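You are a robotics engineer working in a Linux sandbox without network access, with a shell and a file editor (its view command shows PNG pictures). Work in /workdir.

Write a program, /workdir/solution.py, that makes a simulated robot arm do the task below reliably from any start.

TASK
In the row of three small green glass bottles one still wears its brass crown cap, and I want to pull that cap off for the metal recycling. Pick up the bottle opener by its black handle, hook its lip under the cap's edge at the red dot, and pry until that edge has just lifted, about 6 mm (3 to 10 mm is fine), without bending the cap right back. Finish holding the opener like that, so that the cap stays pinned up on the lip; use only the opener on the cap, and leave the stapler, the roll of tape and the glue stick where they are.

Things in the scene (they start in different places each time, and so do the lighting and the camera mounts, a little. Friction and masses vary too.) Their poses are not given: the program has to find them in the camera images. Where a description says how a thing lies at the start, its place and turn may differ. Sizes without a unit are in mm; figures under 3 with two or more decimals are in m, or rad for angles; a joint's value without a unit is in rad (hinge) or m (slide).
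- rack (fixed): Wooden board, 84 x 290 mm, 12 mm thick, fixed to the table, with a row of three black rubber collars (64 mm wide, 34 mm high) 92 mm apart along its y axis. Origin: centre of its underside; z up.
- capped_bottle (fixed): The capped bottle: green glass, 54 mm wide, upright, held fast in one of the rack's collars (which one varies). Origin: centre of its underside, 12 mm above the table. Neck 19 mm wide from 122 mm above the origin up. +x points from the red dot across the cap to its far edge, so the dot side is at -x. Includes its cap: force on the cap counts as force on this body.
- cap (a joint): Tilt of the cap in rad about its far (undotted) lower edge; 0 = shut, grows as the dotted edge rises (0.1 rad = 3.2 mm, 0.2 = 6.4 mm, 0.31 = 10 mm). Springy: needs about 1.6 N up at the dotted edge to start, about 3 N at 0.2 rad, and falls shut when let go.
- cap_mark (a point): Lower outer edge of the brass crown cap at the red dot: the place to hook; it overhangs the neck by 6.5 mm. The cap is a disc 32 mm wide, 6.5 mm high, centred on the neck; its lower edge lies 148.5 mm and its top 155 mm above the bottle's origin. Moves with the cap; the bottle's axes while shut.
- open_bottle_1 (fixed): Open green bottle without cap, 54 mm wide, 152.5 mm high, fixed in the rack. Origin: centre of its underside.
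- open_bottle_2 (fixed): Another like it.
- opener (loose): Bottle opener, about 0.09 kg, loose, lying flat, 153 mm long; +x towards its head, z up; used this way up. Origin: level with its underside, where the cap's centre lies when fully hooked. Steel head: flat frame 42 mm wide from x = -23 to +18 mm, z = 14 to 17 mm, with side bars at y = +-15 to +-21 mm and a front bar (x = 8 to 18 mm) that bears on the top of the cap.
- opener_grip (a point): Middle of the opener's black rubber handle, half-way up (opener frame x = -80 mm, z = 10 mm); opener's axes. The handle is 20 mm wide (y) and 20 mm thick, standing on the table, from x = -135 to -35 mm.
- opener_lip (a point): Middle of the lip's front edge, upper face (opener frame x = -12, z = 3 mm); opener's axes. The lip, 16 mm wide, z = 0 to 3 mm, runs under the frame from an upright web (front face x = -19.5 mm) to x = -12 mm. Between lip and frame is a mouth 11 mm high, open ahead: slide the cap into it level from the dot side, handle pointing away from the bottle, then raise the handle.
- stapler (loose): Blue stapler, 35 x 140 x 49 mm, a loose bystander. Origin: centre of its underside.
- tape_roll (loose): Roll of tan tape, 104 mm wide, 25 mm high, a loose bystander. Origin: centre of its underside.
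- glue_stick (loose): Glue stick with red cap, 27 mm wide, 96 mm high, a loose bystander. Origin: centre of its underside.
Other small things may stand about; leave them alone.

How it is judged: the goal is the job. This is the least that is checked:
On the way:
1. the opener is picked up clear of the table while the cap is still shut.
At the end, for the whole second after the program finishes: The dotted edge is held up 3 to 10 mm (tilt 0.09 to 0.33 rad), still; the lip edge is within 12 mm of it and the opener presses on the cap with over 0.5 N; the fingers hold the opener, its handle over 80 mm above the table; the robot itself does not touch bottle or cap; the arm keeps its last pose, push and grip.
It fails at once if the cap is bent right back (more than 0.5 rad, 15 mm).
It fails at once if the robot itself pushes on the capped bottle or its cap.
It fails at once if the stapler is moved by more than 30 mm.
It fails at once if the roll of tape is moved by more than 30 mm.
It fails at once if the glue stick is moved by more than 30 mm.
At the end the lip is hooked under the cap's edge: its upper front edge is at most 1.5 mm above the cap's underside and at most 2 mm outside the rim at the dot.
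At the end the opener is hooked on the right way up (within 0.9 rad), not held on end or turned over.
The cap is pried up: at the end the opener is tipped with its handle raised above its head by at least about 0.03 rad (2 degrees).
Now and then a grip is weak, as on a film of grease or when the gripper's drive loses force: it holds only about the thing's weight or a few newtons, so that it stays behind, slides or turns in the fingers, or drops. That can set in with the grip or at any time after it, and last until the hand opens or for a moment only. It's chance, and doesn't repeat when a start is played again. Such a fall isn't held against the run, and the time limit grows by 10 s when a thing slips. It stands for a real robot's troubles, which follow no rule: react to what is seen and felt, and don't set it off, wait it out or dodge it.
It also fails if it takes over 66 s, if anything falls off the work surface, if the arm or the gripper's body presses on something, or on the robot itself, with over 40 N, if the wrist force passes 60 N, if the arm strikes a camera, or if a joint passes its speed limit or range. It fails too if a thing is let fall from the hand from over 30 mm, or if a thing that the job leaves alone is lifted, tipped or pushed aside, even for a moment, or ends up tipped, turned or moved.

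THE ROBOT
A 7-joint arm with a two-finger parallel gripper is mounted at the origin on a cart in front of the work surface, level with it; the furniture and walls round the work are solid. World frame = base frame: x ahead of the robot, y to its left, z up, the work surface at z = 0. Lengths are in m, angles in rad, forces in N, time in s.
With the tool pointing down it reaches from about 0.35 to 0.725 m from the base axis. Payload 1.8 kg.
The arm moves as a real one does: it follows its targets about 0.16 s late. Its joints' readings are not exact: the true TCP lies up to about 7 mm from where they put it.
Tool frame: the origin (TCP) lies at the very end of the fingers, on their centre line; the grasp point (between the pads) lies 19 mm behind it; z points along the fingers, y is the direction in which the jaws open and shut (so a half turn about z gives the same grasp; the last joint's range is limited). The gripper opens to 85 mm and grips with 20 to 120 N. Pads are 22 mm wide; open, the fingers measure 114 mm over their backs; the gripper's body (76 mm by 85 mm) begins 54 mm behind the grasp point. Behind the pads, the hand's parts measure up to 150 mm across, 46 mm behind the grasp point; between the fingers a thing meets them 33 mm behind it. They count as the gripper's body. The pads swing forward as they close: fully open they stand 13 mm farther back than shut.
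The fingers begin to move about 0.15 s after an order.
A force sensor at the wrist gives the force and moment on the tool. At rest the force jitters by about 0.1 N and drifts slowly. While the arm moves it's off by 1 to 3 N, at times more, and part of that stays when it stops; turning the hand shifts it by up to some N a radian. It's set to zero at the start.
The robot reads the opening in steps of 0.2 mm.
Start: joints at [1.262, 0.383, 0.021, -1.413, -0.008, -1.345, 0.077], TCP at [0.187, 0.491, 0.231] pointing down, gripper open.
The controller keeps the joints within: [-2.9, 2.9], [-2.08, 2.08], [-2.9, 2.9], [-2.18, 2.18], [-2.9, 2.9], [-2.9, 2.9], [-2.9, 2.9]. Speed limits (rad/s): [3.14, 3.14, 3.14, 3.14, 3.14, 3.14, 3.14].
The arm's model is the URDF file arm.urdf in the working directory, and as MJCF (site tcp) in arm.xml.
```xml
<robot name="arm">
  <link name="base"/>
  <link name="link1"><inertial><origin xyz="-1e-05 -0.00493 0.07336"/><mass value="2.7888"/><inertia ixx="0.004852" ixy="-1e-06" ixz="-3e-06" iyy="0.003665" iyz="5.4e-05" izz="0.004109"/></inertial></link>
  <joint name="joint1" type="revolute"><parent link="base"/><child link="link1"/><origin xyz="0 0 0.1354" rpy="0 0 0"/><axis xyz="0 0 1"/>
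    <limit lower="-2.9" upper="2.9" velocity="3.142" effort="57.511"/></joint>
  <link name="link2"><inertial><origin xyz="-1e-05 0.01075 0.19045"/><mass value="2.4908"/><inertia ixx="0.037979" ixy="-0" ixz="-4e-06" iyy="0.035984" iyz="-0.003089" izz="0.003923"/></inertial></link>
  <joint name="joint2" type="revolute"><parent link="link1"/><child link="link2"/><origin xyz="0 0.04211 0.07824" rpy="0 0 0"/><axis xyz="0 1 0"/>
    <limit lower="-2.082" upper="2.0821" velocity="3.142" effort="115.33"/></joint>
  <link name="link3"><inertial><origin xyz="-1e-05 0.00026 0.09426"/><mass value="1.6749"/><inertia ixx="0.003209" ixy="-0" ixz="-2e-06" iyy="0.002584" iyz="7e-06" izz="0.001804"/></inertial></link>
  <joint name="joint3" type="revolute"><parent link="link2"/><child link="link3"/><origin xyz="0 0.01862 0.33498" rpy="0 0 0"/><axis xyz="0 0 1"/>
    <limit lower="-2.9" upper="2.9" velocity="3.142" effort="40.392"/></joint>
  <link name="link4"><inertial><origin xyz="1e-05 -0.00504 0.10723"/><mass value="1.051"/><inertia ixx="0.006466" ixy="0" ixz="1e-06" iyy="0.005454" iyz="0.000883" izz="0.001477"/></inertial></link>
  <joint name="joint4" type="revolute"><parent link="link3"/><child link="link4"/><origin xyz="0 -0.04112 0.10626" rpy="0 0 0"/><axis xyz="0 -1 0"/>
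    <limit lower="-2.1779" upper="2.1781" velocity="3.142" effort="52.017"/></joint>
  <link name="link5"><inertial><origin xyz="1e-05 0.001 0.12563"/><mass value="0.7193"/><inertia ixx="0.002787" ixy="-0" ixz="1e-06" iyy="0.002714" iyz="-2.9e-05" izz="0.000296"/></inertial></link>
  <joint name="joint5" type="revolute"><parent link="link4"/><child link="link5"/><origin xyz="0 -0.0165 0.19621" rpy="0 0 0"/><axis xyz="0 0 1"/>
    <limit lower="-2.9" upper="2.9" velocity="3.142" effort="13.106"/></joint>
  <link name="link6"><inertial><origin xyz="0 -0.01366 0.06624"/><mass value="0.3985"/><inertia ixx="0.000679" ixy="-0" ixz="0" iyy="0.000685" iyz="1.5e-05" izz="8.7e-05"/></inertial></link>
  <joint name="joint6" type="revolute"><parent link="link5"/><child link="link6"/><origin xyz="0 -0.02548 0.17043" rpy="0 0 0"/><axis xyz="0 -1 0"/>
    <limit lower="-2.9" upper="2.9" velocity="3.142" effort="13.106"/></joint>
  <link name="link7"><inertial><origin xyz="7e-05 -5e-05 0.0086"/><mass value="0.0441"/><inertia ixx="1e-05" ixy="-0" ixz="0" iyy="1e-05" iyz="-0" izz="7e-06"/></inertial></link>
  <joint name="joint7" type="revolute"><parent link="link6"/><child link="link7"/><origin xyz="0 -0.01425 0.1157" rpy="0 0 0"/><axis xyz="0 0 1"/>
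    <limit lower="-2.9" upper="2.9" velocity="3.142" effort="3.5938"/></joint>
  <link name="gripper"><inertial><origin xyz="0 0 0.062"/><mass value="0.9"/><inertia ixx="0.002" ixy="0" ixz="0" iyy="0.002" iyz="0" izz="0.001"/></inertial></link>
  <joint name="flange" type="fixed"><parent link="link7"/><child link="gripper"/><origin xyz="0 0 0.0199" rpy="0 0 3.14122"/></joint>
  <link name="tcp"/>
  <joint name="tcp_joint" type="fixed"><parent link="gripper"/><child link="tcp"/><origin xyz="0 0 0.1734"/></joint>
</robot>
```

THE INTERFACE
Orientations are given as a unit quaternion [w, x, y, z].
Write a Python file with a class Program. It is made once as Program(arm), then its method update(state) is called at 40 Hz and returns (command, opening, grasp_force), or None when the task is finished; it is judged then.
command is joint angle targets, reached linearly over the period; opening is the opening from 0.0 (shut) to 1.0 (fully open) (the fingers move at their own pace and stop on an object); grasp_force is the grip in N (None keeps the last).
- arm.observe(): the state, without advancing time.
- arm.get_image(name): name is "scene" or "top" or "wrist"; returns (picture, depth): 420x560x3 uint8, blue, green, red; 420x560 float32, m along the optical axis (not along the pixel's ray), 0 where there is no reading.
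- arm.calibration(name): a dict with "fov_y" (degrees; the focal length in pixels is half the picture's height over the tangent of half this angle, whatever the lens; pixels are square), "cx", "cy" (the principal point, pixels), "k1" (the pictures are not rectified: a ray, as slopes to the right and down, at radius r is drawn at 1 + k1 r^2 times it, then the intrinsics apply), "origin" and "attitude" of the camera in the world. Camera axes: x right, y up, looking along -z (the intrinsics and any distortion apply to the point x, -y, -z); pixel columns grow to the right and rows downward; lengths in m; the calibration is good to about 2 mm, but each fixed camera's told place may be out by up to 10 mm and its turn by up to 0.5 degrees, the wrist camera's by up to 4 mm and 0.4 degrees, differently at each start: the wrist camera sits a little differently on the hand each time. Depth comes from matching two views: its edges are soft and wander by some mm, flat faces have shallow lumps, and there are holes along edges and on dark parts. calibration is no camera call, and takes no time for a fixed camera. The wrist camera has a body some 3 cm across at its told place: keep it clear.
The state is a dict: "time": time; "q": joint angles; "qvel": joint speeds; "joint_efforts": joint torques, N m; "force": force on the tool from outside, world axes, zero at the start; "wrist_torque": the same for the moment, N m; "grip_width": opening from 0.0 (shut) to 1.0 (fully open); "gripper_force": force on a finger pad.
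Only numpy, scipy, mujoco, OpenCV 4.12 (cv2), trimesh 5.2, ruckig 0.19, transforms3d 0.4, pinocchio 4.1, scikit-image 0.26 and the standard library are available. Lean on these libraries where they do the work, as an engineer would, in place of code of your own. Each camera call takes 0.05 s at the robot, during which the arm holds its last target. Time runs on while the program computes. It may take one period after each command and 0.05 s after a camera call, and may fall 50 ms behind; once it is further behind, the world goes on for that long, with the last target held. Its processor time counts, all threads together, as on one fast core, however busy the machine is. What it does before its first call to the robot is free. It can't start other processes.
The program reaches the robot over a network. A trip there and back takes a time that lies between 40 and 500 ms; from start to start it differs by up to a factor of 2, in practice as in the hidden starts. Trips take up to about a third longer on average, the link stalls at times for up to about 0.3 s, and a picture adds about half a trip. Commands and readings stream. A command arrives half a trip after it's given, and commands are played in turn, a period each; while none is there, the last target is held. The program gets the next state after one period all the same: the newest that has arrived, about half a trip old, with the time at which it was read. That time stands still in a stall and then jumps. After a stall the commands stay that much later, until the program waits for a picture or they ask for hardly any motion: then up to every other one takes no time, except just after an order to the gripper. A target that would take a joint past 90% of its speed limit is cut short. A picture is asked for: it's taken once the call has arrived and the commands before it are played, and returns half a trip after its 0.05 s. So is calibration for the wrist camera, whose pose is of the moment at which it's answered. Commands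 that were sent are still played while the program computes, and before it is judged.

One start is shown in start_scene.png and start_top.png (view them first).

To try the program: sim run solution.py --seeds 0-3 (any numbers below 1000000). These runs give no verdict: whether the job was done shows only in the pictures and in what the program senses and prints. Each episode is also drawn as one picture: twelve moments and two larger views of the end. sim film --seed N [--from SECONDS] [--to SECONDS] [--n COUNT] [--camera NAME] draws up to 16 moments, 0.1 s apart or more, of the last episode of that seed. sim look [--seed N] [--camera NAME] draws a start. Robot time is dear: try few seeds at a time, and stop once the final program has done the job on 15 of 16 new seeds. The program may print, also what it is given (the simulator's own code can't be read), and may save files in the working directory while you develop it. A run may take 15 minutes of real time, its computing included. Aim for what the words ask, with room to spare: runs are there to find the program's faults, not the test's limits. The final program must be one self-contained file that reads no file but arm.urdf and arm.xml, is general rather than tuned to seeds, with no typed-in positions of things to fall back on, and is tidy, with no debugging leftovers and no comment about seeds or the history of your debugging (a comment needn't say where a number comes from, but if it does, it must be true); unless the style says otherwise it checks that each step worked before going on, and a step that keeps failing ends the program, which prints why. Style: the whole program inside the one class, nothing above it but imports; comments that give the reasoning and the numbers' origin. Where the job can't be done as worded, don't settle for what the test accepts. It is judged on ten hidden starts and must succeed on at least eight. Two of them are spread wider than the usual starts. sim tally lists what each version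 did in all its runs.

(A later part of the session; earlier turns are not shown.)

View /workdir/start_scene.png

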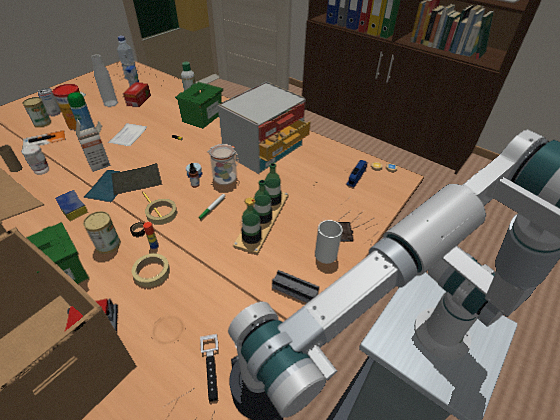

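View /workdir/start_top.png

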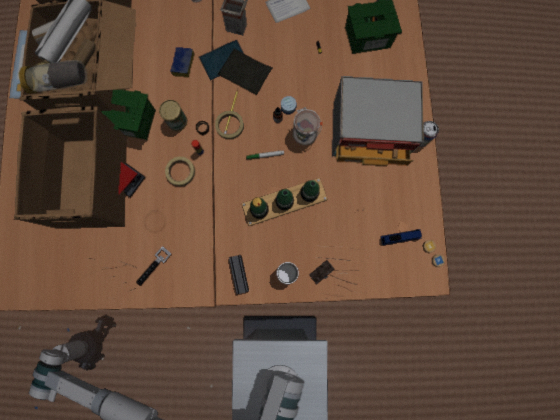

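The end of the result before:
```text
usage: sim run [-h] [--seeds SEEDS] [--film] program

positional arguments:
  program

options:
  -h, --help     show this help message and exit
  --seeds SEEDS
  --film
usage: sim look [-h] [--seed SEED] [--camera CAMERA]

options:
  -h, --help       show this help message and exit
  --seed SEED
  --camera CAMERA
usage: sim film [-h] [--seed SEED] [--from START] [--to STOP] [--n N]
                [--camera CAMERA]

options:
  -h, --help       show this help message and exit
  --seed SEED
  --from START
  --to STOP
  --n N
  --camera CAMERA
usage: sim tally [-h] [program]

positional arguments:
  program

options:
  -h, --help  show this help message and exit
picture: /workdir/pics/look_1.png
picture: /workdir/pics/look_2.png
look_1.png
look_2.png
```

```bash
cd /workdir; for s in 2 3 4 5 6 7; do sim look --seed $s --camera top; done; python -c "
import cv2,numpy as np
ims=[cv2.imread(f'pics/look_{i}.png') for i in [1,3,4,5,6,7,8,2]]
print([i.shape for i in ims])
cv2.imwrite('m.png',np.vstack([np.hstack(ims[i:i+3]) for i in (0,3)]))
"
```

View /workdir/m.png

View /workdir/pics/look_2.png

```text
picture: /workdir/pics/look_3.png
picture: /workdir/pics/look_4.png
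picture: /workdir/pics/look_5.png
picture: /workdir/pics/look_6.png
picture: /workdir/pics/look_7.png
picture: /workdir/pics/look_8.png
[(420, 560, 3), (420, 560, 3), (420, 560, 3), (420, 560, 3), (420, 560, 3), (420, 560, 3), (420, 560, 3), (420, 560, 3)]
```

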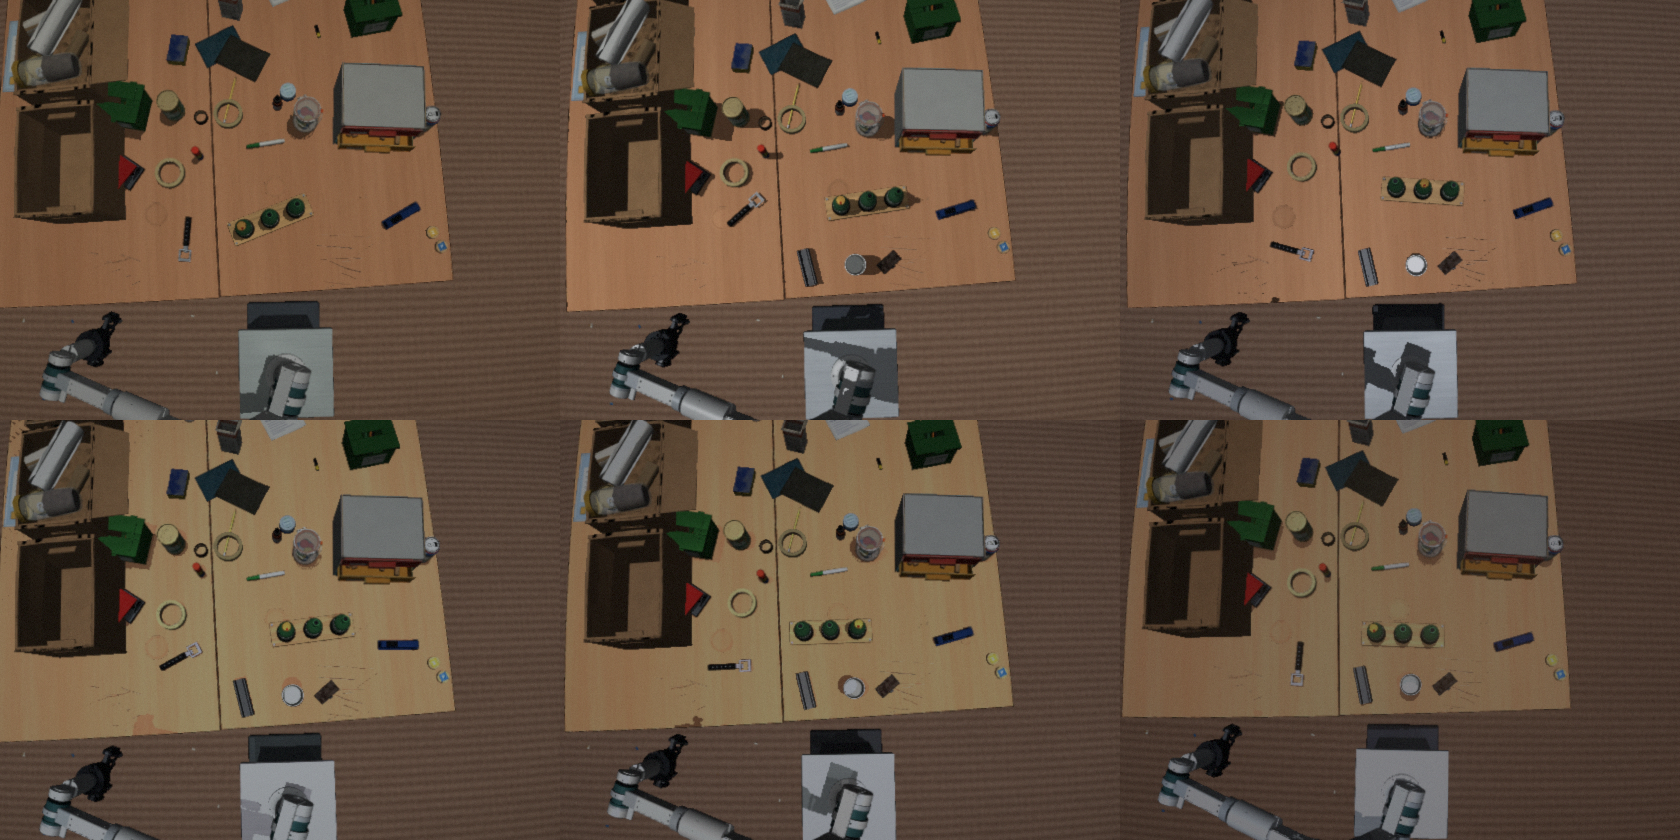

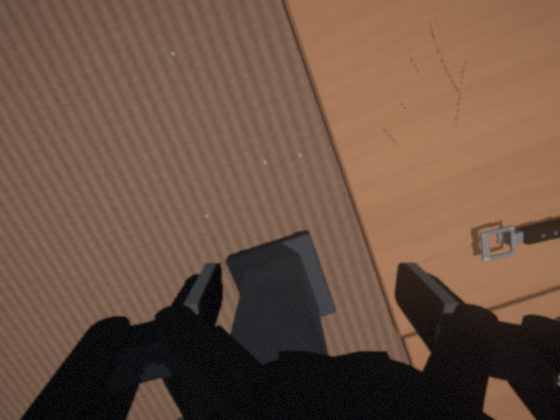

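```bash
cd /workdir; mkdir -p data; cat > cap0.py <<'E'
import numpy as np, pickle, time
class Program:
    def __init__(s, arm):
        s.arm=arm
    def update(s, st):
        d={'st':st}
        for n in ('top','scene','wrist'):
            t0=s.arm.observe()['time']
            d[n]=s.arm.get_image(n); t1=s.arm.observe()['time']; d[n+'_c']=s.arm.calibration(n)
            print(n,t0,t1,s.arm.observe()['time'],d[n+'_c'])
        print(st)
        pickle.dump(d,open(f'data/start_{time.time():.2f}.pkl','wb'))
        return None
E
sim run cap0.py --seeds 0-3; ls data
```

```text
seed 0: ran (1.73 s)
  peaks (forces smoothed over 0.04 s; joint_speed as a share of its limit): {'wrist_N': 0.06, 'joint_speed': 0.0}
  printed:
    top 0.0 0.1 0.1 {'fov_y': 53.959176967299335, 'cx': 281.35708281859286, 'cy': 213.70260961542027, 'k1': -0.10037165139002133, 'origin': array([0.40207536, 0.03226399, 1.42299801]), 'attitude': array([-0.70575127, -0.04263902,  0.04377728,  0.70581911])}
    scene 0.1 0.2333 0.2333 {'fov_y': 59.5082612263331, 'cx': 279.0704673846745, 'cy': 206.35480425991008, 'k1': -0.018367359722309188, 'origin': array([0.04007148, 0.59438431, 0.86246649]), 'attitude': array([-0.2967465 , -0.13501861,  0.36424034,  0.87237633])}
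    wrist 0.2333 0.3583 0.4083 {'fov_y': 71.66687280240325, 'cx': 276.7701372434488, 'cy': 212.44782619098692, 'k1': -0.0009322230453465768, 'origin': array([0.19225086, 0.56352716, 0.37027379]), 'attitude': array([ 0.97443273, -0.13649417,  0.02861864, -0.17615667])}
    {'time': 0.0, 'q': array([ 1.26032516,  0.38902471,  0.02579762, -1.41371479, -0.00143806,
           -1.34206527,  0.07331891]), 'qvel': array([-0.00321127, -0.00227721, -0.00311462,  0.00062846,  0.01125725,
            0.0026957 ,  0.00025978]), 'joint_efforts': array([ -0.22638186, -17.57673121,  -0.8696366 ,  10.6628085 ,
            -0.36876953,  -0.09610972,   0.0492754 ]), 'force': array([0., 0., 0.]), 'wrist_torque': array([-0.00364884, -0.00236021, -0.00548844]), 'gripper_force': 0.0, 'grip_width': 0.9989461358313818}
seed 1: ran (1.73 s)
  peaks (forces smoothed over 0.04 s; joint_speed as a share of its limit): {'wrist_N': 0.06, 'joint_speed': 0.0}
  printed:
    top 0.0 0.1 0.1 {'fov_y': 53.959176967299335, 'cx': 281.35708281859286, 'cy': 213.70260961542027, 'k1': -0.10037165139002133, 'origin': array([0.39690449, 0.02308333, 1.41533828]), 'attitude': array([-0.69952107, -0.03359038,  0.03572482,  0.71292755])}
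    scene 0.1 0.225 0.225 {'fov_y': 59.5082612263331, 'cx': 279.0704673846745, 'cy': 206.35480425991008, 'k1': -0.018367359722309188, 'origin': array([0.05797304, 0.61393753, 0.86130479]), 'attitude': array([-0.32281193, -0.1397119 ,  0.36384318,  0.86249126])}
    wrist 0.225 0.3583 0.4083 {'fov_y': 71.66687280240325, 'cx': 276.7701372434488, 'cy': 212.44782619098692, 'k1': -0.0009322230453465768, 'origin': array([0.19225054, 0.56352731, 0.37027372]), 'attitude': array([ 0.97443273, -0.13649417,  0.02861864, -0.17615667])}
    {'time': 0.0, 'q': array([ 1.26033735,  0.38903589,  0.02578061, -1.41372693, -0.00143461,
           -1.34203302,  0.07329482]), 'qvel': array([-0.00286266, -0.00139189,  0.00143359,  0.00269078,  0.0115565 ,
            0.00088617,  0.00094276]), 'joint_efforts': array([ -0.21920082, -17.52329747,  -0.84394905,  10.7264154 ,
            -0.32117142,  -0.07558741,   0.04843878]), 'force': array([0., 0., 0.]), 'wrist_torque': array([ 0.00541605, -0.01239167,  0.0036662 ]), 'gripper_force': 0.0, 'grip_width': 0.9989461358313818}
seed 2: ran (1.72 s)
  peaks (forces smoothed over 0.04 s; joint_speed as a share of its limit): {'wrist_N': 0.06, 'joint_speed': 0.0}
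  printed:
    top 0.0 0.1 0.1 {'fov_y': 53.959176967299335, 'cx': 281.35708281859286, 'cy': 213.70260961542027, 'k1': -0.10037165139002133, 'origin': array([0.38668298, 0.01364585, 1.44867625]), 'attitude': array([-0.69502797, -0.044614  ,  0.04064513,  0.71644518])}
    scene 0.1 0.2167 0.2167 {'fov_y': 59.5082612263331, 'cx': 279.0704673846745, 'cy': 206.35480425991008, 'k1': -0.018367359722309188, 'origin': array([0.03412474, 0.59730725, 0.86709279]), 'attitude': array([-0.31835606, -0.13446558,  0.36322846,  0.8652361 ])}
    wrist 0.2167 0.3417 0.3917 {'fov_y': 71.66687280240325, 'cx': 276.7701372434488, 'cy': 212.44782619098692, 'k1': -0.0009322230453465768, 'origin': array([0.19224137, 0.56352968, 0.37027227]), 'attitude': array([ 0.97443197, -0.13649102,  0.02865178, -0.1761579 ])}
    {'time': 0.0, 'q': array([ 1.26035376,  0.3890363 ,  0.02578845, -1.41371593, -0.00144788,
           -1.34202324,  0.07330294]), 'qvel': array([ 0.00065871, -0.00044074,  0.00028833, -0.00110948,  0.01126221,
           -0.00033021,  0.00020585]), 'joint_efforts': array([-2.27345828e-01, -1.75723436e+01, -9.23810011e-01,  1.06622257e+01,
           -3.54130782e-01, -9.24832426e-02, -8.52164228e-03]), 'force': array([0., 0., 0.]), 'wrist_torque': array([ 0.00136401,  0.00711614, -0.00387572]), 'gripper_force': 0.0, 'grip_width': 0.9989461358313818}
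seed 3: ran (1.68 s)
  peaks (forces smoothed over 0.04 s; joint_speed as a share of its limit): {'wrist_N': 0.06, 'joint_speed': 0.0}
  printed:
    top 0.0 0.1 0.1 {'fov_y': 53.959176967299335, 'cx': 281.35708281859286, 'cy': 213.70260961542027, 'k1': -0.10037165139002133, 'origin': array([0.40146785, 0.01346874, 1.44274932]), 'attitude': array([-0.70173673, -0.03763271,  0.03688206,  0.71048509])}
    scene 0.1 0.2083 0.2083 {'fov_y': 59.5082612263331, 'cx': 279.0704673846745, 'cy': 206.35480425991008, 'k1': -0.018367359722309188, 'origin': array([0.04497925, 0.60988676, 0.87164635]), 'attitude': array([-0.33121507, -0.13142855,  0.36664029,  0.85941725])}
    wrist 0.2083 0.325 0.3667 {'fov_y': 71.66687280240325, 'cx': 276.7701372434488, 'cy': 212.44782619098692, 'k1': -0.0009322230453465768, 'origin': array([0.19223393, 0.56353446, 0.37026953]), 'attitude': array([ 0.97443399, -0.13649221,  0.02864165, -0.17614748])}
    {'time': 0.0, 'q': array([ 1.26034193,  0.38903411,  0.02577628, -1.41371732, -0.0014182 ,
           -1.34203944,  0.07330678]), 'qvel': array([-5.85661525e-04,  2.97576884e-05, -1.61075715e-03, -5.54431874e-04,
            1.01072543e-02, -2.37384879e-03, -1.05028909e-04]), 'joint_efforts': array([ -0.17309665, -17.54952553,  -0.89591284,  10.61342714,
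            -0.35551996,  -0.06146895,   0.05959063]), 'force': array([0., 0., 0.]), 'wrist_torque': array([-0.00360461, -0.00501107, -0.00766279]), 'gripper_force': 0.0, 'grip_width': 0.9989461358313818}
4 run
start_1799216621.42.pkl
start_1799216621.78.pkl
start_1799216621.94.pkl
start_1799216624.25.pkl
```

```bash
cd /workdir; cat > ut.py <<'E'
import numpy as np, cv2, pickle, glob, mujoco
from scipy.spatial.transform import Rotation as Rot
np.set_printoptions(precision=4,suppress=True,linewidth=160)
m=mujoco.MjModel.from_xml_path('arm.xml'); dd=mujoco.MjData(m)
def fk(q):
    dd.qpos[:]=q; mujoco.mj_kinematics(m,dd); T=np.eye(4); T[:3,:3]=dd.site_xmat[0].reshape(3,3); T[:3,3]=dd.site_xpos[0]; return T
def camT(c):
    T=np.eye(4); T[:3,:3]=Rot.from_quat(c['attitude'],scalar_first=True).as_matrix()@np.diag([1,-1,-1]); T[:3,3]=c['origin']; return T
def rays(c):
    f=210/np.tan(np.radians(c['fov_y'])/2)
    u,v=np.meshgrid(np.arange(560),np.arange(420)); x=(u-c['cx'])/f; y=(v-c['cy'])/f
    a,b=x.copy(),y.copy()
    for i in range(10):
        s=1+c['k1']*(a*a+b*b); a,b=x/s,y/s
    return np.dstack([a,b,np.ones_like(a)])
def cloud(d,c):
    T=camT(c); return (rays(c)*d[...,None])@T[:3,:3].T+T[:3,3]
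def proj(P,c):
    T=camT(c); p=(np.asarray(P)-T[:3,3])@T[:3,:3]; xy=p[...,:2]/p[...,2:]
    f=210/np.tan(np.radians(c['fov_y'])/2)
    return xy*(1+c['k1']*(xy**2).sum(-1,keepdims=True))*f+[c['cx'],c['cy']]
def zimg(P,d,lo=-.02,hi=.18):
    z=cv2.applyColorMap((np.clip((P[...,2]-lo)/(hi-lo),0,1)*255).astype(np.uint8),cv2.COLORMAP_TURBO); z[d==0]=0; return z
E
python -c "
from ut import *
rows=[]
for f in sorted(glob.glob('data/start*')):
    D=pickle.load(open(f,'rb'))
    T=fk(D['st']['q']); print(T); print(np.linalg.inv(T)@camT(D['wrist_c']))
    im,d=D['top']; P=cloud(d,D['top_c'])
    s=np.s_[150:310,120:360]
    rows.append(np.hstack([cv2.resize(x[s],None,fx=3.5,fy=3.5,interpolation=cv2.INTER_NEAREST) for x in (im,zimg(P,d))]))
cv2.imwrite('m.png',np.vstack(rows[:3]))
rows=[]
for n in ('scene','wrist'):
    im,d=D[n]; P=cloud(d,D[n+'_c']); rows.append(np.hstack([im,zimg(P,d)]))
cv2.imwrite('m2.png',cv2.resize(np.vstack(rows),None,fx=1.5,fy=1.5))
"
```

View /workdir/m.png

View /workdir/m2.png

```text
[[ 0.3515  0.9361 -0.0089  0.184 ]
 [ 0.9362 -0.3515 -0.0006  0.4927]
 [-0.0037 -0.0081 -1.      0.2278]
 [ 0.      0.      0.      1.    ]]
[[ 0.0004 -0.9621 -0.2726  0.0686]
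 [ 1.      0.0003  0.0005 -0.0183]
 [-0.0004 -0.2726  0.9621 -0.1426]
 [ 0.      0.      0.      1.    ]]
[[ 0.3515  0.9361 -0.0089  0.184 ]
 [ 0.9362 -0.3515 -0.0006  0.4927]
 [-0.0037 -0.0081 -1.      0.2278]
 [ 0.      0.      0.      1.    ]]
[[ 0.0004 -0.9621 -0.2726  0.0686]
 [ 1.      0.0003  0.0005 -0.0183]
 [-0.0005 -0.2726  0.9621 -0.1426]
 [ 0.      0.      0.      1.    ]]
[[ 0.3515  0.9362 -0.0089  0.184 ]
 [ 0.9362 -0.3515 -0.0006  0.4927]
 [-0.0037 -0.0081 -1.      0.2278]
 [ 0.      0.      0.      1.    ]]
[[ 0.0004 -0.9621 -0.2726  0.0686]
 [ 1.      0.0003  0.0005 -0.0183]
 [-0.0004 -0.2726  0.9621 -0.1426]
 [ 0.      0.      0.      1.    ]]
[[ 0.3515  0.9361 -0.0089  0.184 ]
 [ 0.9362 -0.3515 -0.0006  0.4927]
 [-0.0037 -0.0081 -1.      0.2278]
 [ 0.      0.      0.      1.    ]]
[[ 0.0004 -0.9621 -0.2725  0.0687]
 [ 1.      0.0003  0.0006 -0.0183]
 [-0.0005 -0.2725  0.9621 -0.1426]
 [ 0.      0.      0.      1.    ]]
```

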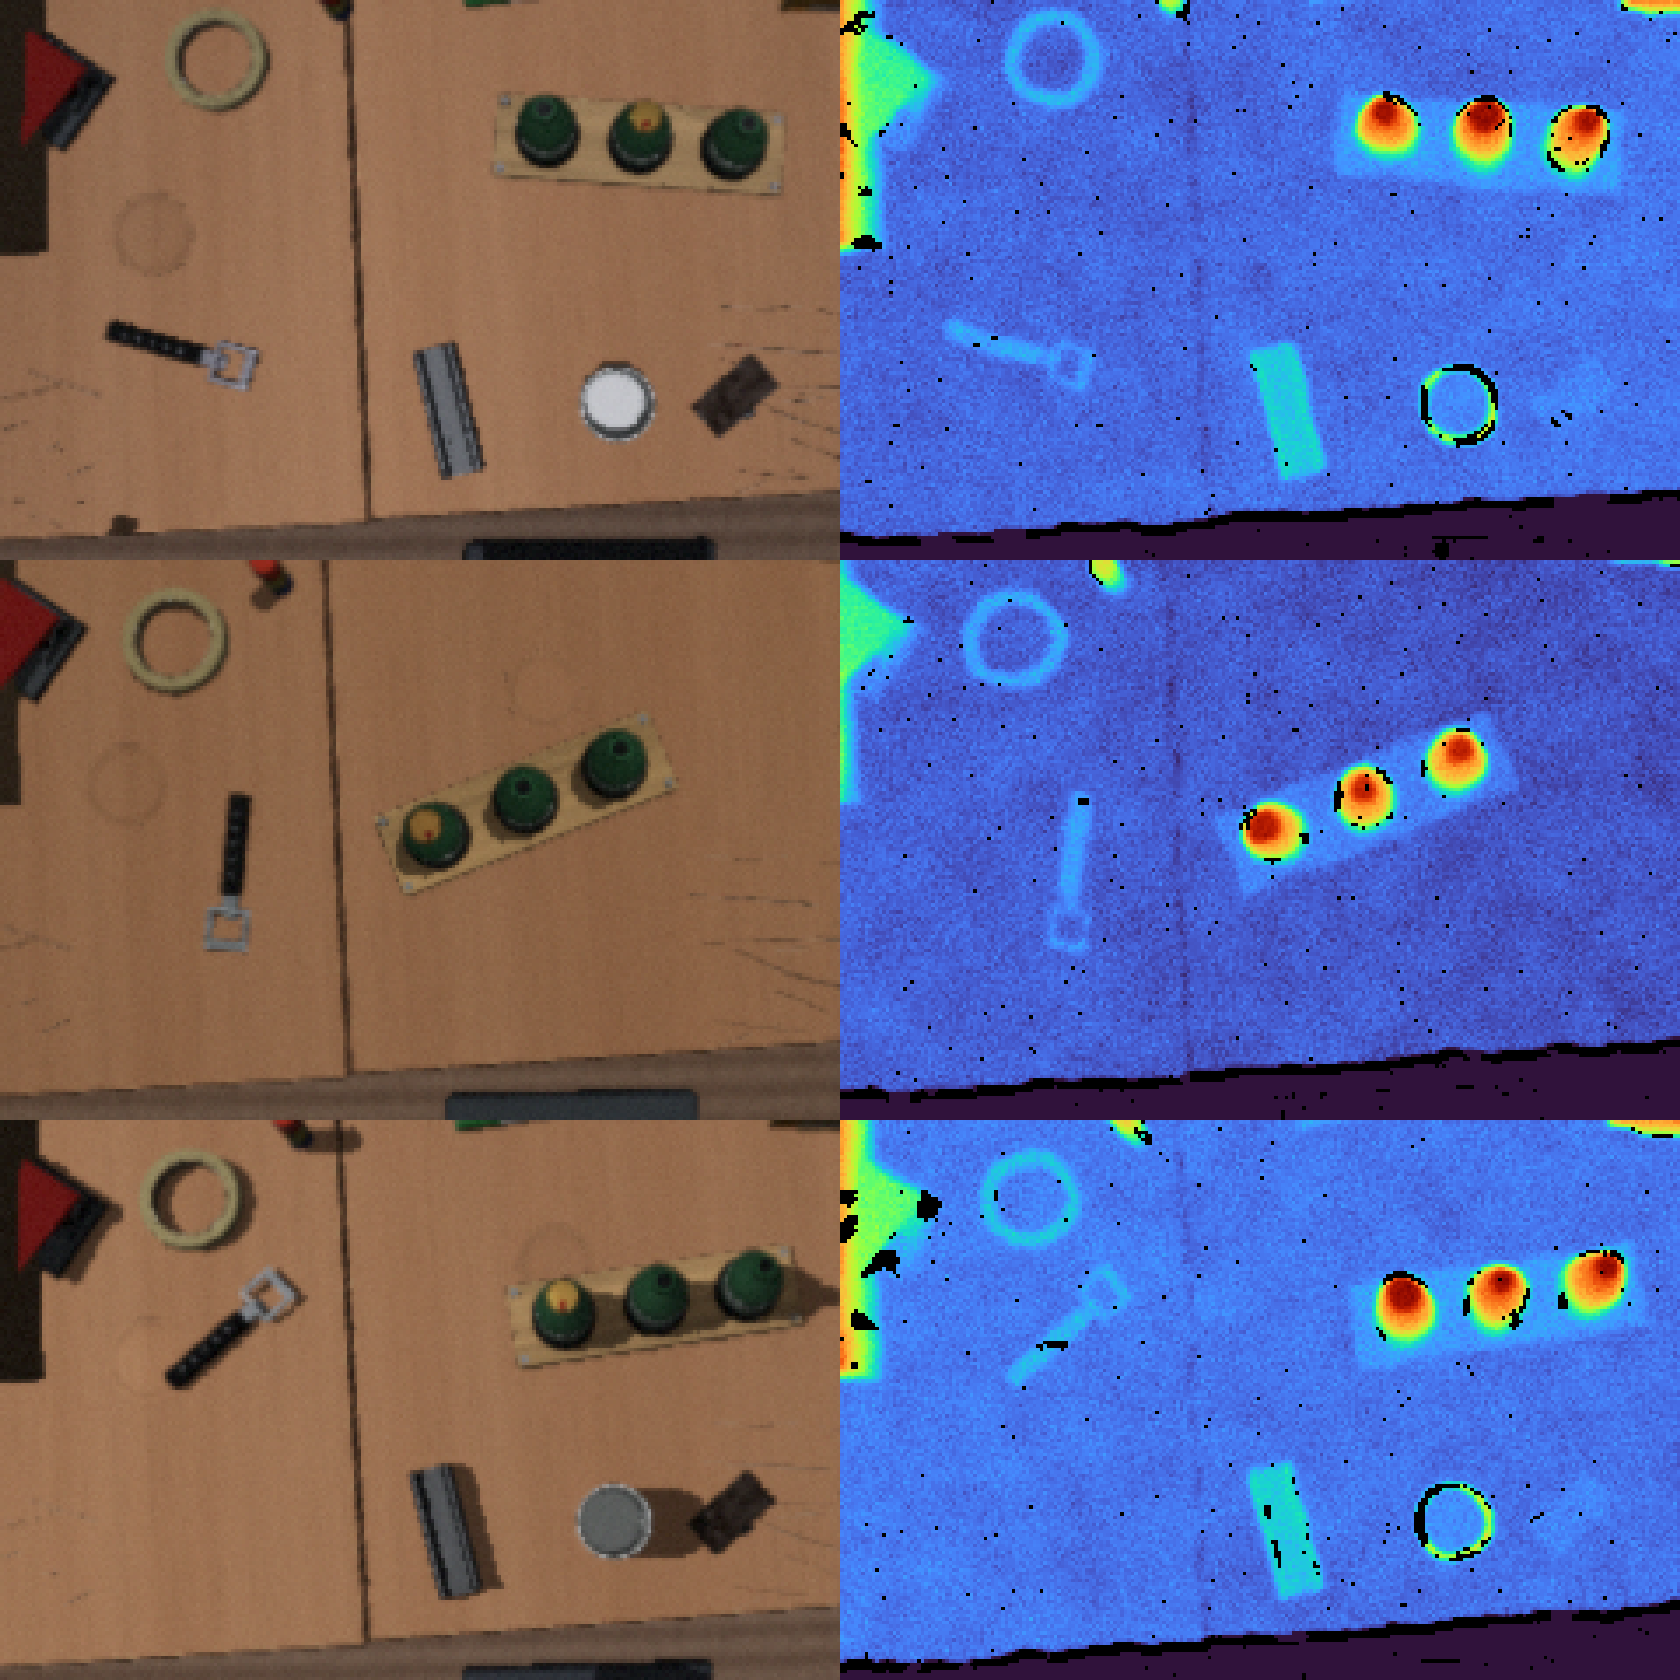

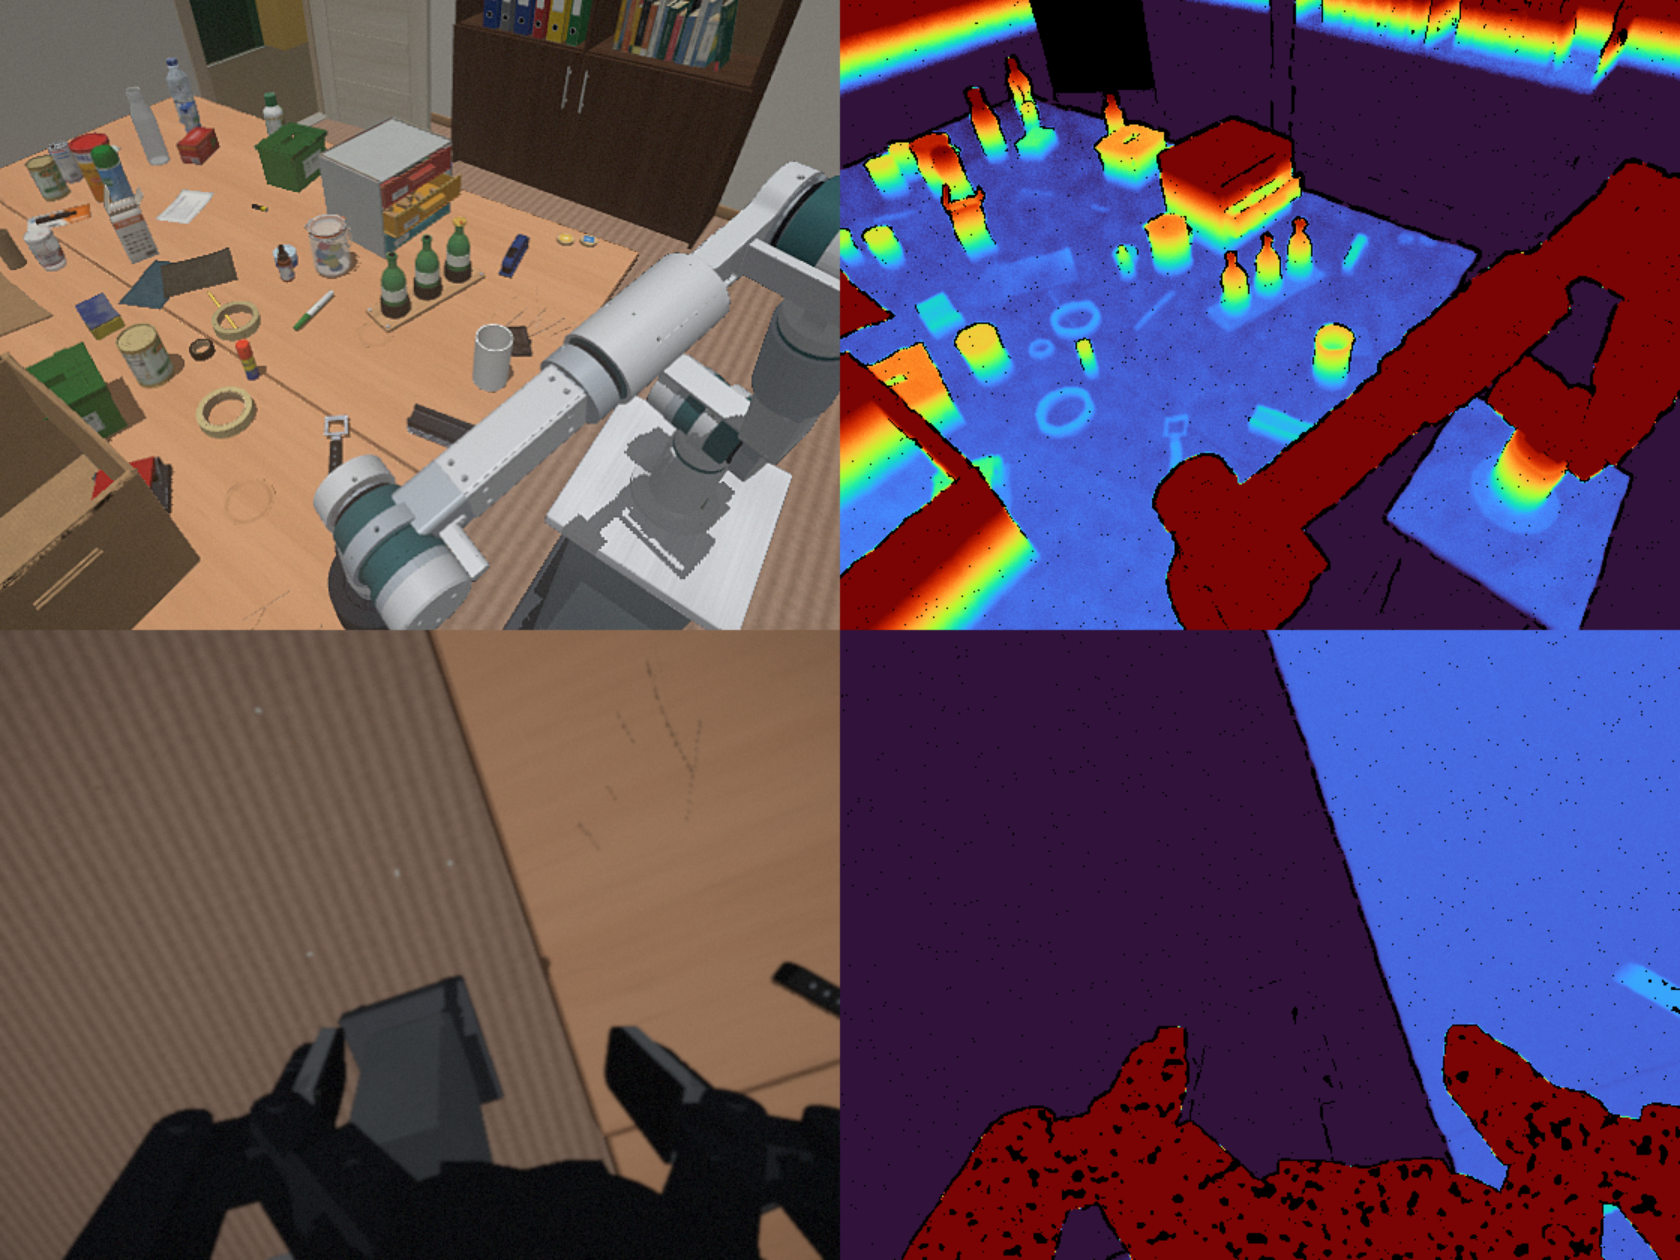

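```bash
cd /workdir; cat > t1.py <<'E'
from ut import *
import time
from scipy import ndimage as ndi
out=[]
for f in sorted(glob.glob('data/start*')):
    D=pickle.load(open(f,'rb')); im,d=D['top']; c=D['top_c']; P=cloud(d,c)
    ok=(d>0)&(abs(P[...,2])<.03)&(P[...,0]>.3)&(P[...,0]<.8)&(abs(P[...,1])<.5)
    p=P[ok]; 
    w=np.ones(len(p),bool)
    for i in range(4):
        A=np.c_[p[:,:2],np.ones(len(p))]; k=np.linalg.lstsq(A[w],p[w,2],rcond=None)[0]; r=p[:,2]-A@k; w=abs(r)<2*r[w].std()
    print(k,r[w].std())
    H=P[...,2]-P[...,:2]@k[:2]-k[2]; H[d==0]=0
    X,Y=np.meshgrid(np.arange(.95,.15,-.002),np.arange(.7,-.6,-.002),indexing='ij')
    uv=proj(np.dstack([X,Y,.018+k[0]*X+k[1]*Y+k[2]]),c).astype(np.float32)
    o=cv2.remap(im,uv,None,cv2.INTER_LINEAR); h=cv2.remap(H.astype(np.float32),uv,None,cv2.INTER_LINEAR)
    out.append(np.hstack([o,cv2.applyColorMap((np.clip(h/.3,0,1)*255).astype(np.uint8),cv2.COLORMAP_TURBO)]))
    hsv=cv2.cvtColor(im,cv2.COLOR_BGR2HSV)
    mk=(H>.14)&(H<.19)&(hsv[...,0]>10)&(hsv[...,0]<35)&(hsv[...,1]>110)&(P[...,0]>.3)&(P[...,0]<.8)&(abs(P[...,1])<.4)
    l,n=ndi.label(mk)
    for i in range(1,n+1):
        if (l==i).sum()>8: print((l==i).sum(),np.median(P[l==i],0),np.median(H[l==i]),np.median(hsv[l==i],0))
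    print('table',np.median(hsv[ok],0))
    b=(P[...,1]>.4)&(P[...,0]>.4)&(P[...,0]<.7)&(H>.15)&(d>0); print('box',P[b].min(0),P[b].max(0))
cv2.imwrite('m.png',np.vstack(out[:3]))
E
python t1.py
```

View /workdir/m.png

```text
[-0.0026 -0.0062  0.0079] 0.002755884669486122
10 [ 0.763  -0.2966  0.1784] 0.170681389474948 [ 14.5 173.   88.5]
63 [ 0.6322 -0.0577  0.1694] 0.16287923153302789 [ 19. 155. 119.]
table [ 12. 117. 147.]
box [0.5222 0.5379 0.1517] [0.6999 0.8237 0.2713]
[-0.0026  0.0064  0.0006] 0.002698369648515772
13 [ 0.7547 -0.3274  0.1668] 0.17028307251372643 [ 12. 166.  68.]
63 [0.485  0.1419 0.1631] 0.16282277957566874 [ 18. 163. 121.]
table [ 13. 127. 138.]
box [0.513  0.5552 0.1527] [0.7    0.8472 0.271 ]
[0.004  0.0033 0.006 ] 0.0027372274263430113
10 [ 0.783  -0.2532  0.1664] 0.1581296421262613 [ 12.5 176.   78.5]
71 [0.5872 0.0186 0.1706] 0.1621581582689639 [ 19. 157. 146.]
table [ 13. 122. 150.]
box [0.5293 0.5455 0.1603] [0.6999 0.8571 0.28  ]
[-0.0012  0.0004  0.0066] 0.0026706196091768075
55 [ 0.6075 -0.2273  0.17  ] 0.1641870717898189 [ 20. 154. 132.]
table [ 13. 119. 145.]
box [0.5309 0.5421 0.156 ] [0.6999 0.859  0.275 ]
```

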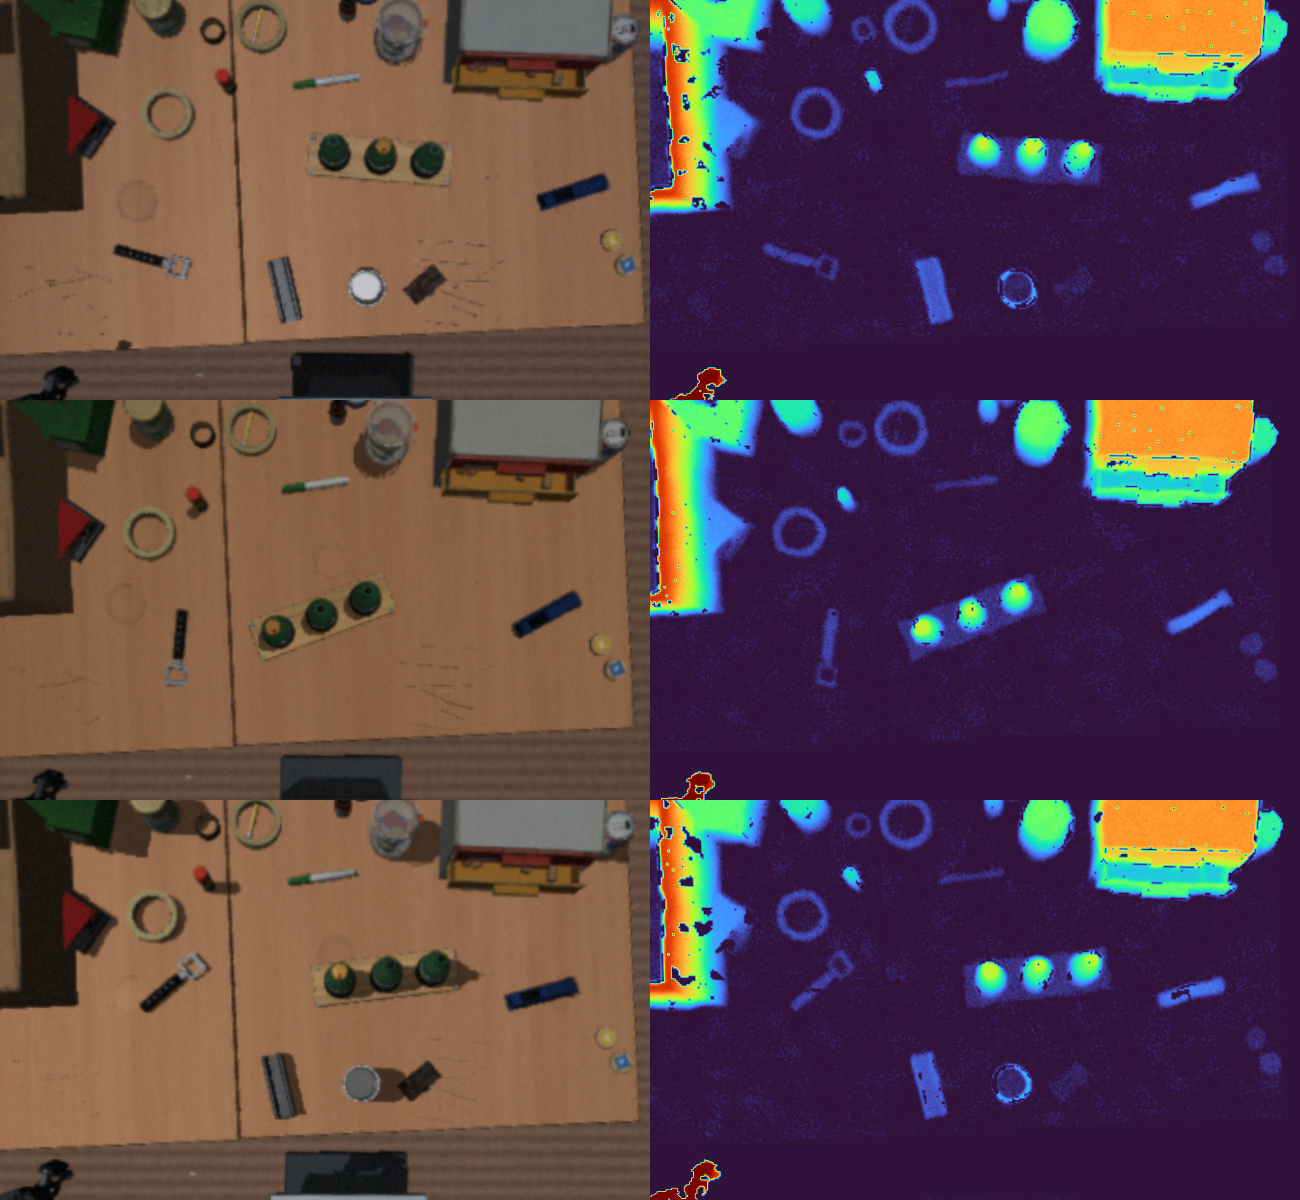

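```bash
cd /workdir; cat > ex1.py <<'E'
import numpy as np, cv2, pickle, time, mujoco, ruckig
from scipy.spatial.transform import Rotation as Rot
from scipy import ndimage as ndi
np.set_printoptions(precision=4,suppress=True,linewidth=160)
class Program:
    def __init__(s, arm):
        s.arm=arm; s.m=mujoco.MjModel.from_xml_path('arm.xml'); s.d=mujoco.MjData(s.m)
        s.lim=np.array([2.9,2.08,2.9,2.18,2.9,2.9,2.9])-.06
        s.g=s.run(); s.open=1.; s.F=None; s.q=None; s.log=[]; s.snaps=[]
    def update(s,st):
        s.st=st
        if s.q is None: s.q=st['q'].copy()
        try: next(s.g)
        except StopIteration:
            pickle.dump((s.log,s.snaps),open(f'data/ex_{time.time():.2f}.pkl','wb')); return None
        s.log.append((st,s.q.copy(),s.open))
        return s.q.copy(),s.open,s.F
    def fk(s,q):
        s.d.qpos[:]=q; mujoco.mj_kinematics(s.m,s.d); T=np.eye(4); T[:3,:3]=s.d.site_xmat[0].reshape(3,3); T[:3,3]=s.d.site_xpos[0]; return T
    def ik(s,T,q,n=60):
        q=q.copy(); J=np.zeros((6,7))
        for i in range(n):
            C=s.fk(q); e=np.r_[T[:3,3]-C[:3,3],Rot.from_matrix(T[:3,:3]@C[:3,:3].T).as_rotvec()]
            if abs(e).max()<1e-6: break
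            mujoco.mj_comPos(s.m,s.d); mujoco.mj_jacSite(s.m,s.d,J[:3],J[3:],0)
            w=np.array([1,1,.05,1,1,1,1.])
            dq=w*(J.T@np.linalg.solve((J*w)@J.T+1e-6*np.eye(6),e)); q=np.clip(q+dq*min(1,.3/abs(dq).max()),-s.lim,s.lim)
        return q
    def down(s,p,yaw,pitch=0):
        T=np.eye(4); T[:3,:3]=Rot.from_euler('ZYX',[yaw,pitch,np.pi]).as_matrix(); T[:3,3]=p; return T
    def go(s,T):
        yaw=np.arctan2(T[1,0],T[0,0]); a=np.arctan2(T[1,3],T[0,3])
        q0=np.array([a,.4,0,-1.4,0,-1.34,(a-yaw+np.pi)%(2*np.pi)-np.pi]); q=s.ik(T,q0)
        otg=ruckig.Ruckig(7); i=ruckig.InputParameter(7); tr=ruckig.Trajectory(7)
        i.current_position=s.q; i.target_position=q; i.max_velocity=[1,1,1,1,1.5,1.5,2]; i.max_acceleration=[2,2,2,2,3,3,4]; i.max_jerk=[12]*7
        otg.calculate(i,tr)
        for t in np.arange(.025,tr.duration+.025,.025):
            s.q=np.array(tr.at_time(min(t,tr.duration))[0]); yield
    def line(s,T,dur,stop=None,lin=False):
        A=s.fk(s.q); r=Rot.from_matrix(T[:3,:3]@A[:3,:3].T).as_rotvec(); n=int(dur*40)
        for k in range(1,n+1):
            u=k/n
            if not lin: u=u**3*(10-15*u+6*u*u)
            B=np.eye(4); B[:3,:3]=Rot.from_rotvec(r*u).as_matrix()@A[:3,:3]; B[:3,3]=A[:3,3]+u*(T[:3,3]-A[:3,3])
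            s.q=s.ik(B,s.q); yield
            if stop and stop(): return
    def wait(s,t):
        for i in range(int(t*40)): yield
    def cam(s,n,tag):
        im,d=s.arm.get_image(n); c=s.arm.calibration(n); st=s.arm.observe()
        s.snaps.append(dict(tag=tag,im=im,d=d,c=c,st=st,qc=s.q.copy(),name=n))
        T=np.eye(4); T[:3,:3]=Rot.from_quat(c['attitude'],scalar_first=True).as_matrix()@np.diag([1,-1,-1]); T[:3,3]=c['origin']
        f=210/np.tan(np.radians(c['fov_y'])/2)
        u,v=np.meshgrid(np.arange(560),np.arange(420)); x=(u-c['cx'])/f; y=(v-c['cy'])/f; a,b=x,y
        for i in range(5):
            k=1+c['k1']*(a*a+b*b); a,b=x/k,y/k
        P=(np.dstack([a,b,np.ones_like(a)])*d[...,None])@T[:3,:3].T+T[:3,3]
        def proj(P):
            p=(P-T[:3,3])@T[:3,:3]; xy=p[...,:2]/p[...,2:]
            return (xy*(1+c['k1']*(xy**2).sum(-1,keepdims=True))*f+[c['cx'],c['cy']]).astype(np.float32)
        return im,d,P,proj
    def opener(s,im,d,P,proj,c0,half,res,yaws):
        ok=(d>0)&(abs(P[...,2])<.03)&(abs(P[...,0]-c0[0])<half[0])&(abs(P[...,1]-c0[1])<half[1])
        p=P[ok][::5]; w=np.ones(len(p),bool); A=np.c_[p[:,:2],np.ones(len(p))]
        for i in range(4):
            k=np.linalg.lstsq(A[w],p[w,2],rcond=None)[0]; r=p[:,2]-A@k; w=abs(r)<2*r[w].std()
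        X,Y=np.meshgrid(np.arange(-half[0],half[0],res)+c0[0],np.arange(-half[1],half[1],res)+c0[1])
        Z=k[0]*X+k[1]*Y+k[2]
        o=cv2.remap(im,proj(np.dstack([X,Y,Z+.018])),None,cv2.INTER_LINEAR,borderMode=cv2.BORDER_REPLICATE)
        hsv=cv2.cvtColor(o,cv2.COLOR_BGR2HSV).astype(np.float32); V=np.median(hsv[...,2]); S=np.median(hsv[...,1])
        dark=np.clip((.55-hsv[...,2]/V)/.3,0,1); grey=np.clip((.8-hsv[...,1]/S)/.5,0,1)*(1-dark)
        n=int(.1/res); a,b=np.meshgrid(np.arange(-n,n+1)*res,np.arange(-n,n+1)*res); best=(-9,)
        for yaw in yaws:
            x=a*np.cos(yaw)+b*np.sin(yaw)-.06; y=abs(-a*np.sin(yaw)+b*np.cos(yaw))
            h=(x>-.135)&(x<-.035)&(y<.01); hs=(x>-.145)&(x<-.025)&(y<.02)&~h
            hd=(x>-.023)&(x<.018)&(y<.021); fr=hd&((y>.015)|(x>.008)|(x<-.016)); fs=(x>-.03)&(x<.026)&(y<.029)&~hd&(y>.008)
            sc=cv2.filter2D(dark,-1,(h/h.sum()-hs/hs.sum()).astype(np.float32))+cv2.filter2D(grey,-1,(fr/fr.sum()-fs/fs.sum()).astype(np.float32))
            i=np.unravel_index(sc.argmax(),sc.shape)
            if sc[i]>best[0]: best=(sc[i],np.array([X[i],Y[i],Z[i]]),yaw)
        print('opener',best,k); return best[1:]
    def run(s):
        im,d,P,proj=s.cam('top','top')
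        p,yaw=s.opener(im,d,P,proj,(.55,.05),(.3,.55),.003,np.arange(0,6.28,.1)); p[2]=0
        hsv=cv2.cvtColor(im,cv2.COLOR_BGR2HSV); H=P[...,2]
        mk=(H>.14)&(H<.19)&(hsv[...,0]>14)&(hsv[...,0]<35)&(hsv[...,1]>110)&(P[...,0]>.3)&(P[...,0]<.74)&(abs(P[...,1])<.4)
        l,n=ndi.label(mk); cap=np.median(P[l==np.bincount(l[l>0]).argmax()],0); print('cap',cap)
        yield
        e=np.array([np.cos(yaw),np.sin(yaw),0])
        yield from s.go(s.down(p-.02*e+[0,0,.11],yaw)); yield from s.wait(.5)
        s.cam('wrist','hover')
        p,yaw=s.opener(*s.cam('wrist','hover2'),p[:2],(.12,.12),.001,yaw+np.arange(-.12,.121,.02))
        e=np.array([np.cos(yaw),np.sin(yaw),0]); g=p-.008*e; s.open=.55
        yield from s.line(s.down(g+[0,0,.015],yaw),1.2); yield from s.wait(.5)
        s.cam('wrist','low'); f0=s.st['force'][2]
        yield from s.line(s.down(g+[0,0,-.02],yaw),3.5,lambda:s.st['force'][2]-f0>4,True)
        zt=s.fk(s.st['q'])[2,3]; print('touch',s.st['time'],zt,s.fk(s.q)[2,3],g[2])
        yield from s.wait(.5); print(s.st['force'],s.fk(s.st['q'])[2,3])
        g[2]=zt+.006
        yield from s.line(s.down(g,yaw),.4); yield from s.wait(.3)
        s.open=0; s.F=80; yield from s.wait(1.2); s.cam('wrist','grasp'); print(s.st)
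        yield from s.line(s.down(g+[0,0,.21],yaw),1.5); yield from s.wait(.5); s.cam('wrist','lift'); print(s.st)
        yield from s.go(s.down([cap[0]-.068,cap[1],.205],0)); yield from s.wait(.5); s.cam('wrist','above')
        yield from s.line(s.down([cap[0]-.12,cap[1],.205],0),.8); yield from s.wait(.5); s.cam('wrist','back')
        yield from s.line(s.down([cap[0]-.12,cap[1],.16],0),.8); yield from s.wait(.5); s.cam('wrist','pre'); s.cam('wrist','pre2'); s.cam('scene','scene')
        for k in range(4):
            T=s.fk(s.q); T[2,3]+=.001*(1 if k<2 else -1)
            yield from s.line(T,.2); yield from s.wait(.5)
E
sim run ex1.py --seeds 0-1
```

```text
seed 0: ran (21.51 s, 0.3 s of it while the program computed)
  peaks (forces smoothed over 0.04 s; joint_speed as a share of its limit): {'wrist_N': 10.86, 'joint_speed': 0.62}
  printed:
    opener (np.float32(1.5936654), array([0.499 , 0.289 , 0.0061]), np.float64(5.5)) [-0.001   0.0003  0.0065]
    cap [ 0.6089 -0.2279  0.1695]
    opener (np.float32(1.6980557), array([0.495, 0.29 , 0.005]), np.float64(5.44)) [ 0.0094  0.0051 -0.0012]
    touch 6.85 0.0015338338922314954 -0.0012930445945202318 0.00495694487576792
    [ 0.0456 -6.7538 10.7455] 0.0014352620900693336
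    {'time': 9.25, 'q': array([ 0.6076,  0.7085, -0.0006, -1.5476,  0.0001, -0.8851,  1.4514]), 'qvel': array([ 0.    ,  0.0007, -0.    ,  0.0005,  0.0015, -0.003 ,  0.0004]), 'joint_efforts': array([ -1.0245, -27.7934,  -0.1138,   8.5195,  -0.205 ,  -0.5221,   0.0668]), 'force': array([ 2.4014, -6.5945,  0.554 ]), 'wrist_torque': array([-0.2261, -0.0915, -0.0616]), 'gripper_force': 78.28623533248901, 'grip_width': 0.20690866510538644}
    {'time': 11.4417, 'q': array([ 0.6069,  0.5009,  0.0018, -1.2739, -0.0006, -1.3672,  1.4519]), 'qvel': array([-0.0005, -0.0009,  0.0019,  0.0014, -0.0016, -0.0016,  0.0024]), 'joint_efforts': array([ -1.5336, -26.0273,   0.016 ,  11.1082,  -0.9695,  -0.4811,   0.0874]), 'force': array([ 2.2563, -6.7405, -1.4131]), 'wrist_torque': array([-0.213 , -0.0571, -0.06  ]), 'gripper_force': 78.19530844688416, 'grip_width': 0.20690866510538644}
seed 1: ran (22.57 s, 0.37 s of it while the program computed)
  peaks (forces smoothed over 0.04 s; joint_speed as a share of its limit): {'wrist_N': 11.57, 'joint_speed': 0.65}
  printed:
    opener (np.float32(1.5821654), array([0.457 , 0.343 , 0.0015]), np.float64(3.0)) [-0.002   0.0064  0.0003]
    cap [0.4866 0.1441 0.1622]
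    opener (np.float32(1.7037721), array([0.47  , 0.327 , 0.0046]), np.float64(3.04)) [ 0.0086 -0.001   0.0009]
    touch 7.4167 0.0014621741885920692 -0.0016479638415358433 0.004602025886611454
    [-2.1514  3.0377 11.4346] 0.0013947669456382261
    {'time': 9.8167, 'q': array([ 0.6603,  0.7196,  0.0027, -1.5253, -0.0016, -0.8964, -2.3781]), 'qvel': array([ 0.0012,  0.002 ,  0.0002, -0.0013, -0.0003,  0.0004,  0.002 ]), 'joint_efforts': array([ -1.2641, -28.1725,  -0.271 ,   8.4053,  -0.1315,  -0.3663,  -0.175 ]), 'force': array([ 0.2078,  4.5144, -0.6836]), 'wrist_torque': array([ 0.0119,  0.0057, -0.0725]), 'gripper_force': 11.23647853732109, 'grip_width': 0.23138173302107726}
    {'time': 12.0083, 'q': array([ 0.6594,  0.5156,  0.0046, -1.2504, -0.002 , -1.376 , -2.3758]), 'qvel': array([-0.0009, -0.0009, -0.0012,  0.    , -0.0001, -0.0007,  0.0017]), 'joint_efforts': array([ -1.2569, -25.7628,   0.0889,  10.6872,  -0.8218,  -0.34  ,   0.175 ]), 'force': array([ 0.2895,  4.0793, -0.0558]), 'wrist_torque': array([ 0.0169,  0.0115, -0.0622]), 'gripper_force': 0.0, 'grip_width': 0.0}
seed 0 drawn, picture: /workdir/pics/film_6_0.png
seed 1 drawn, picture: /workdir/pics/film_6_1.png
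2 run
```

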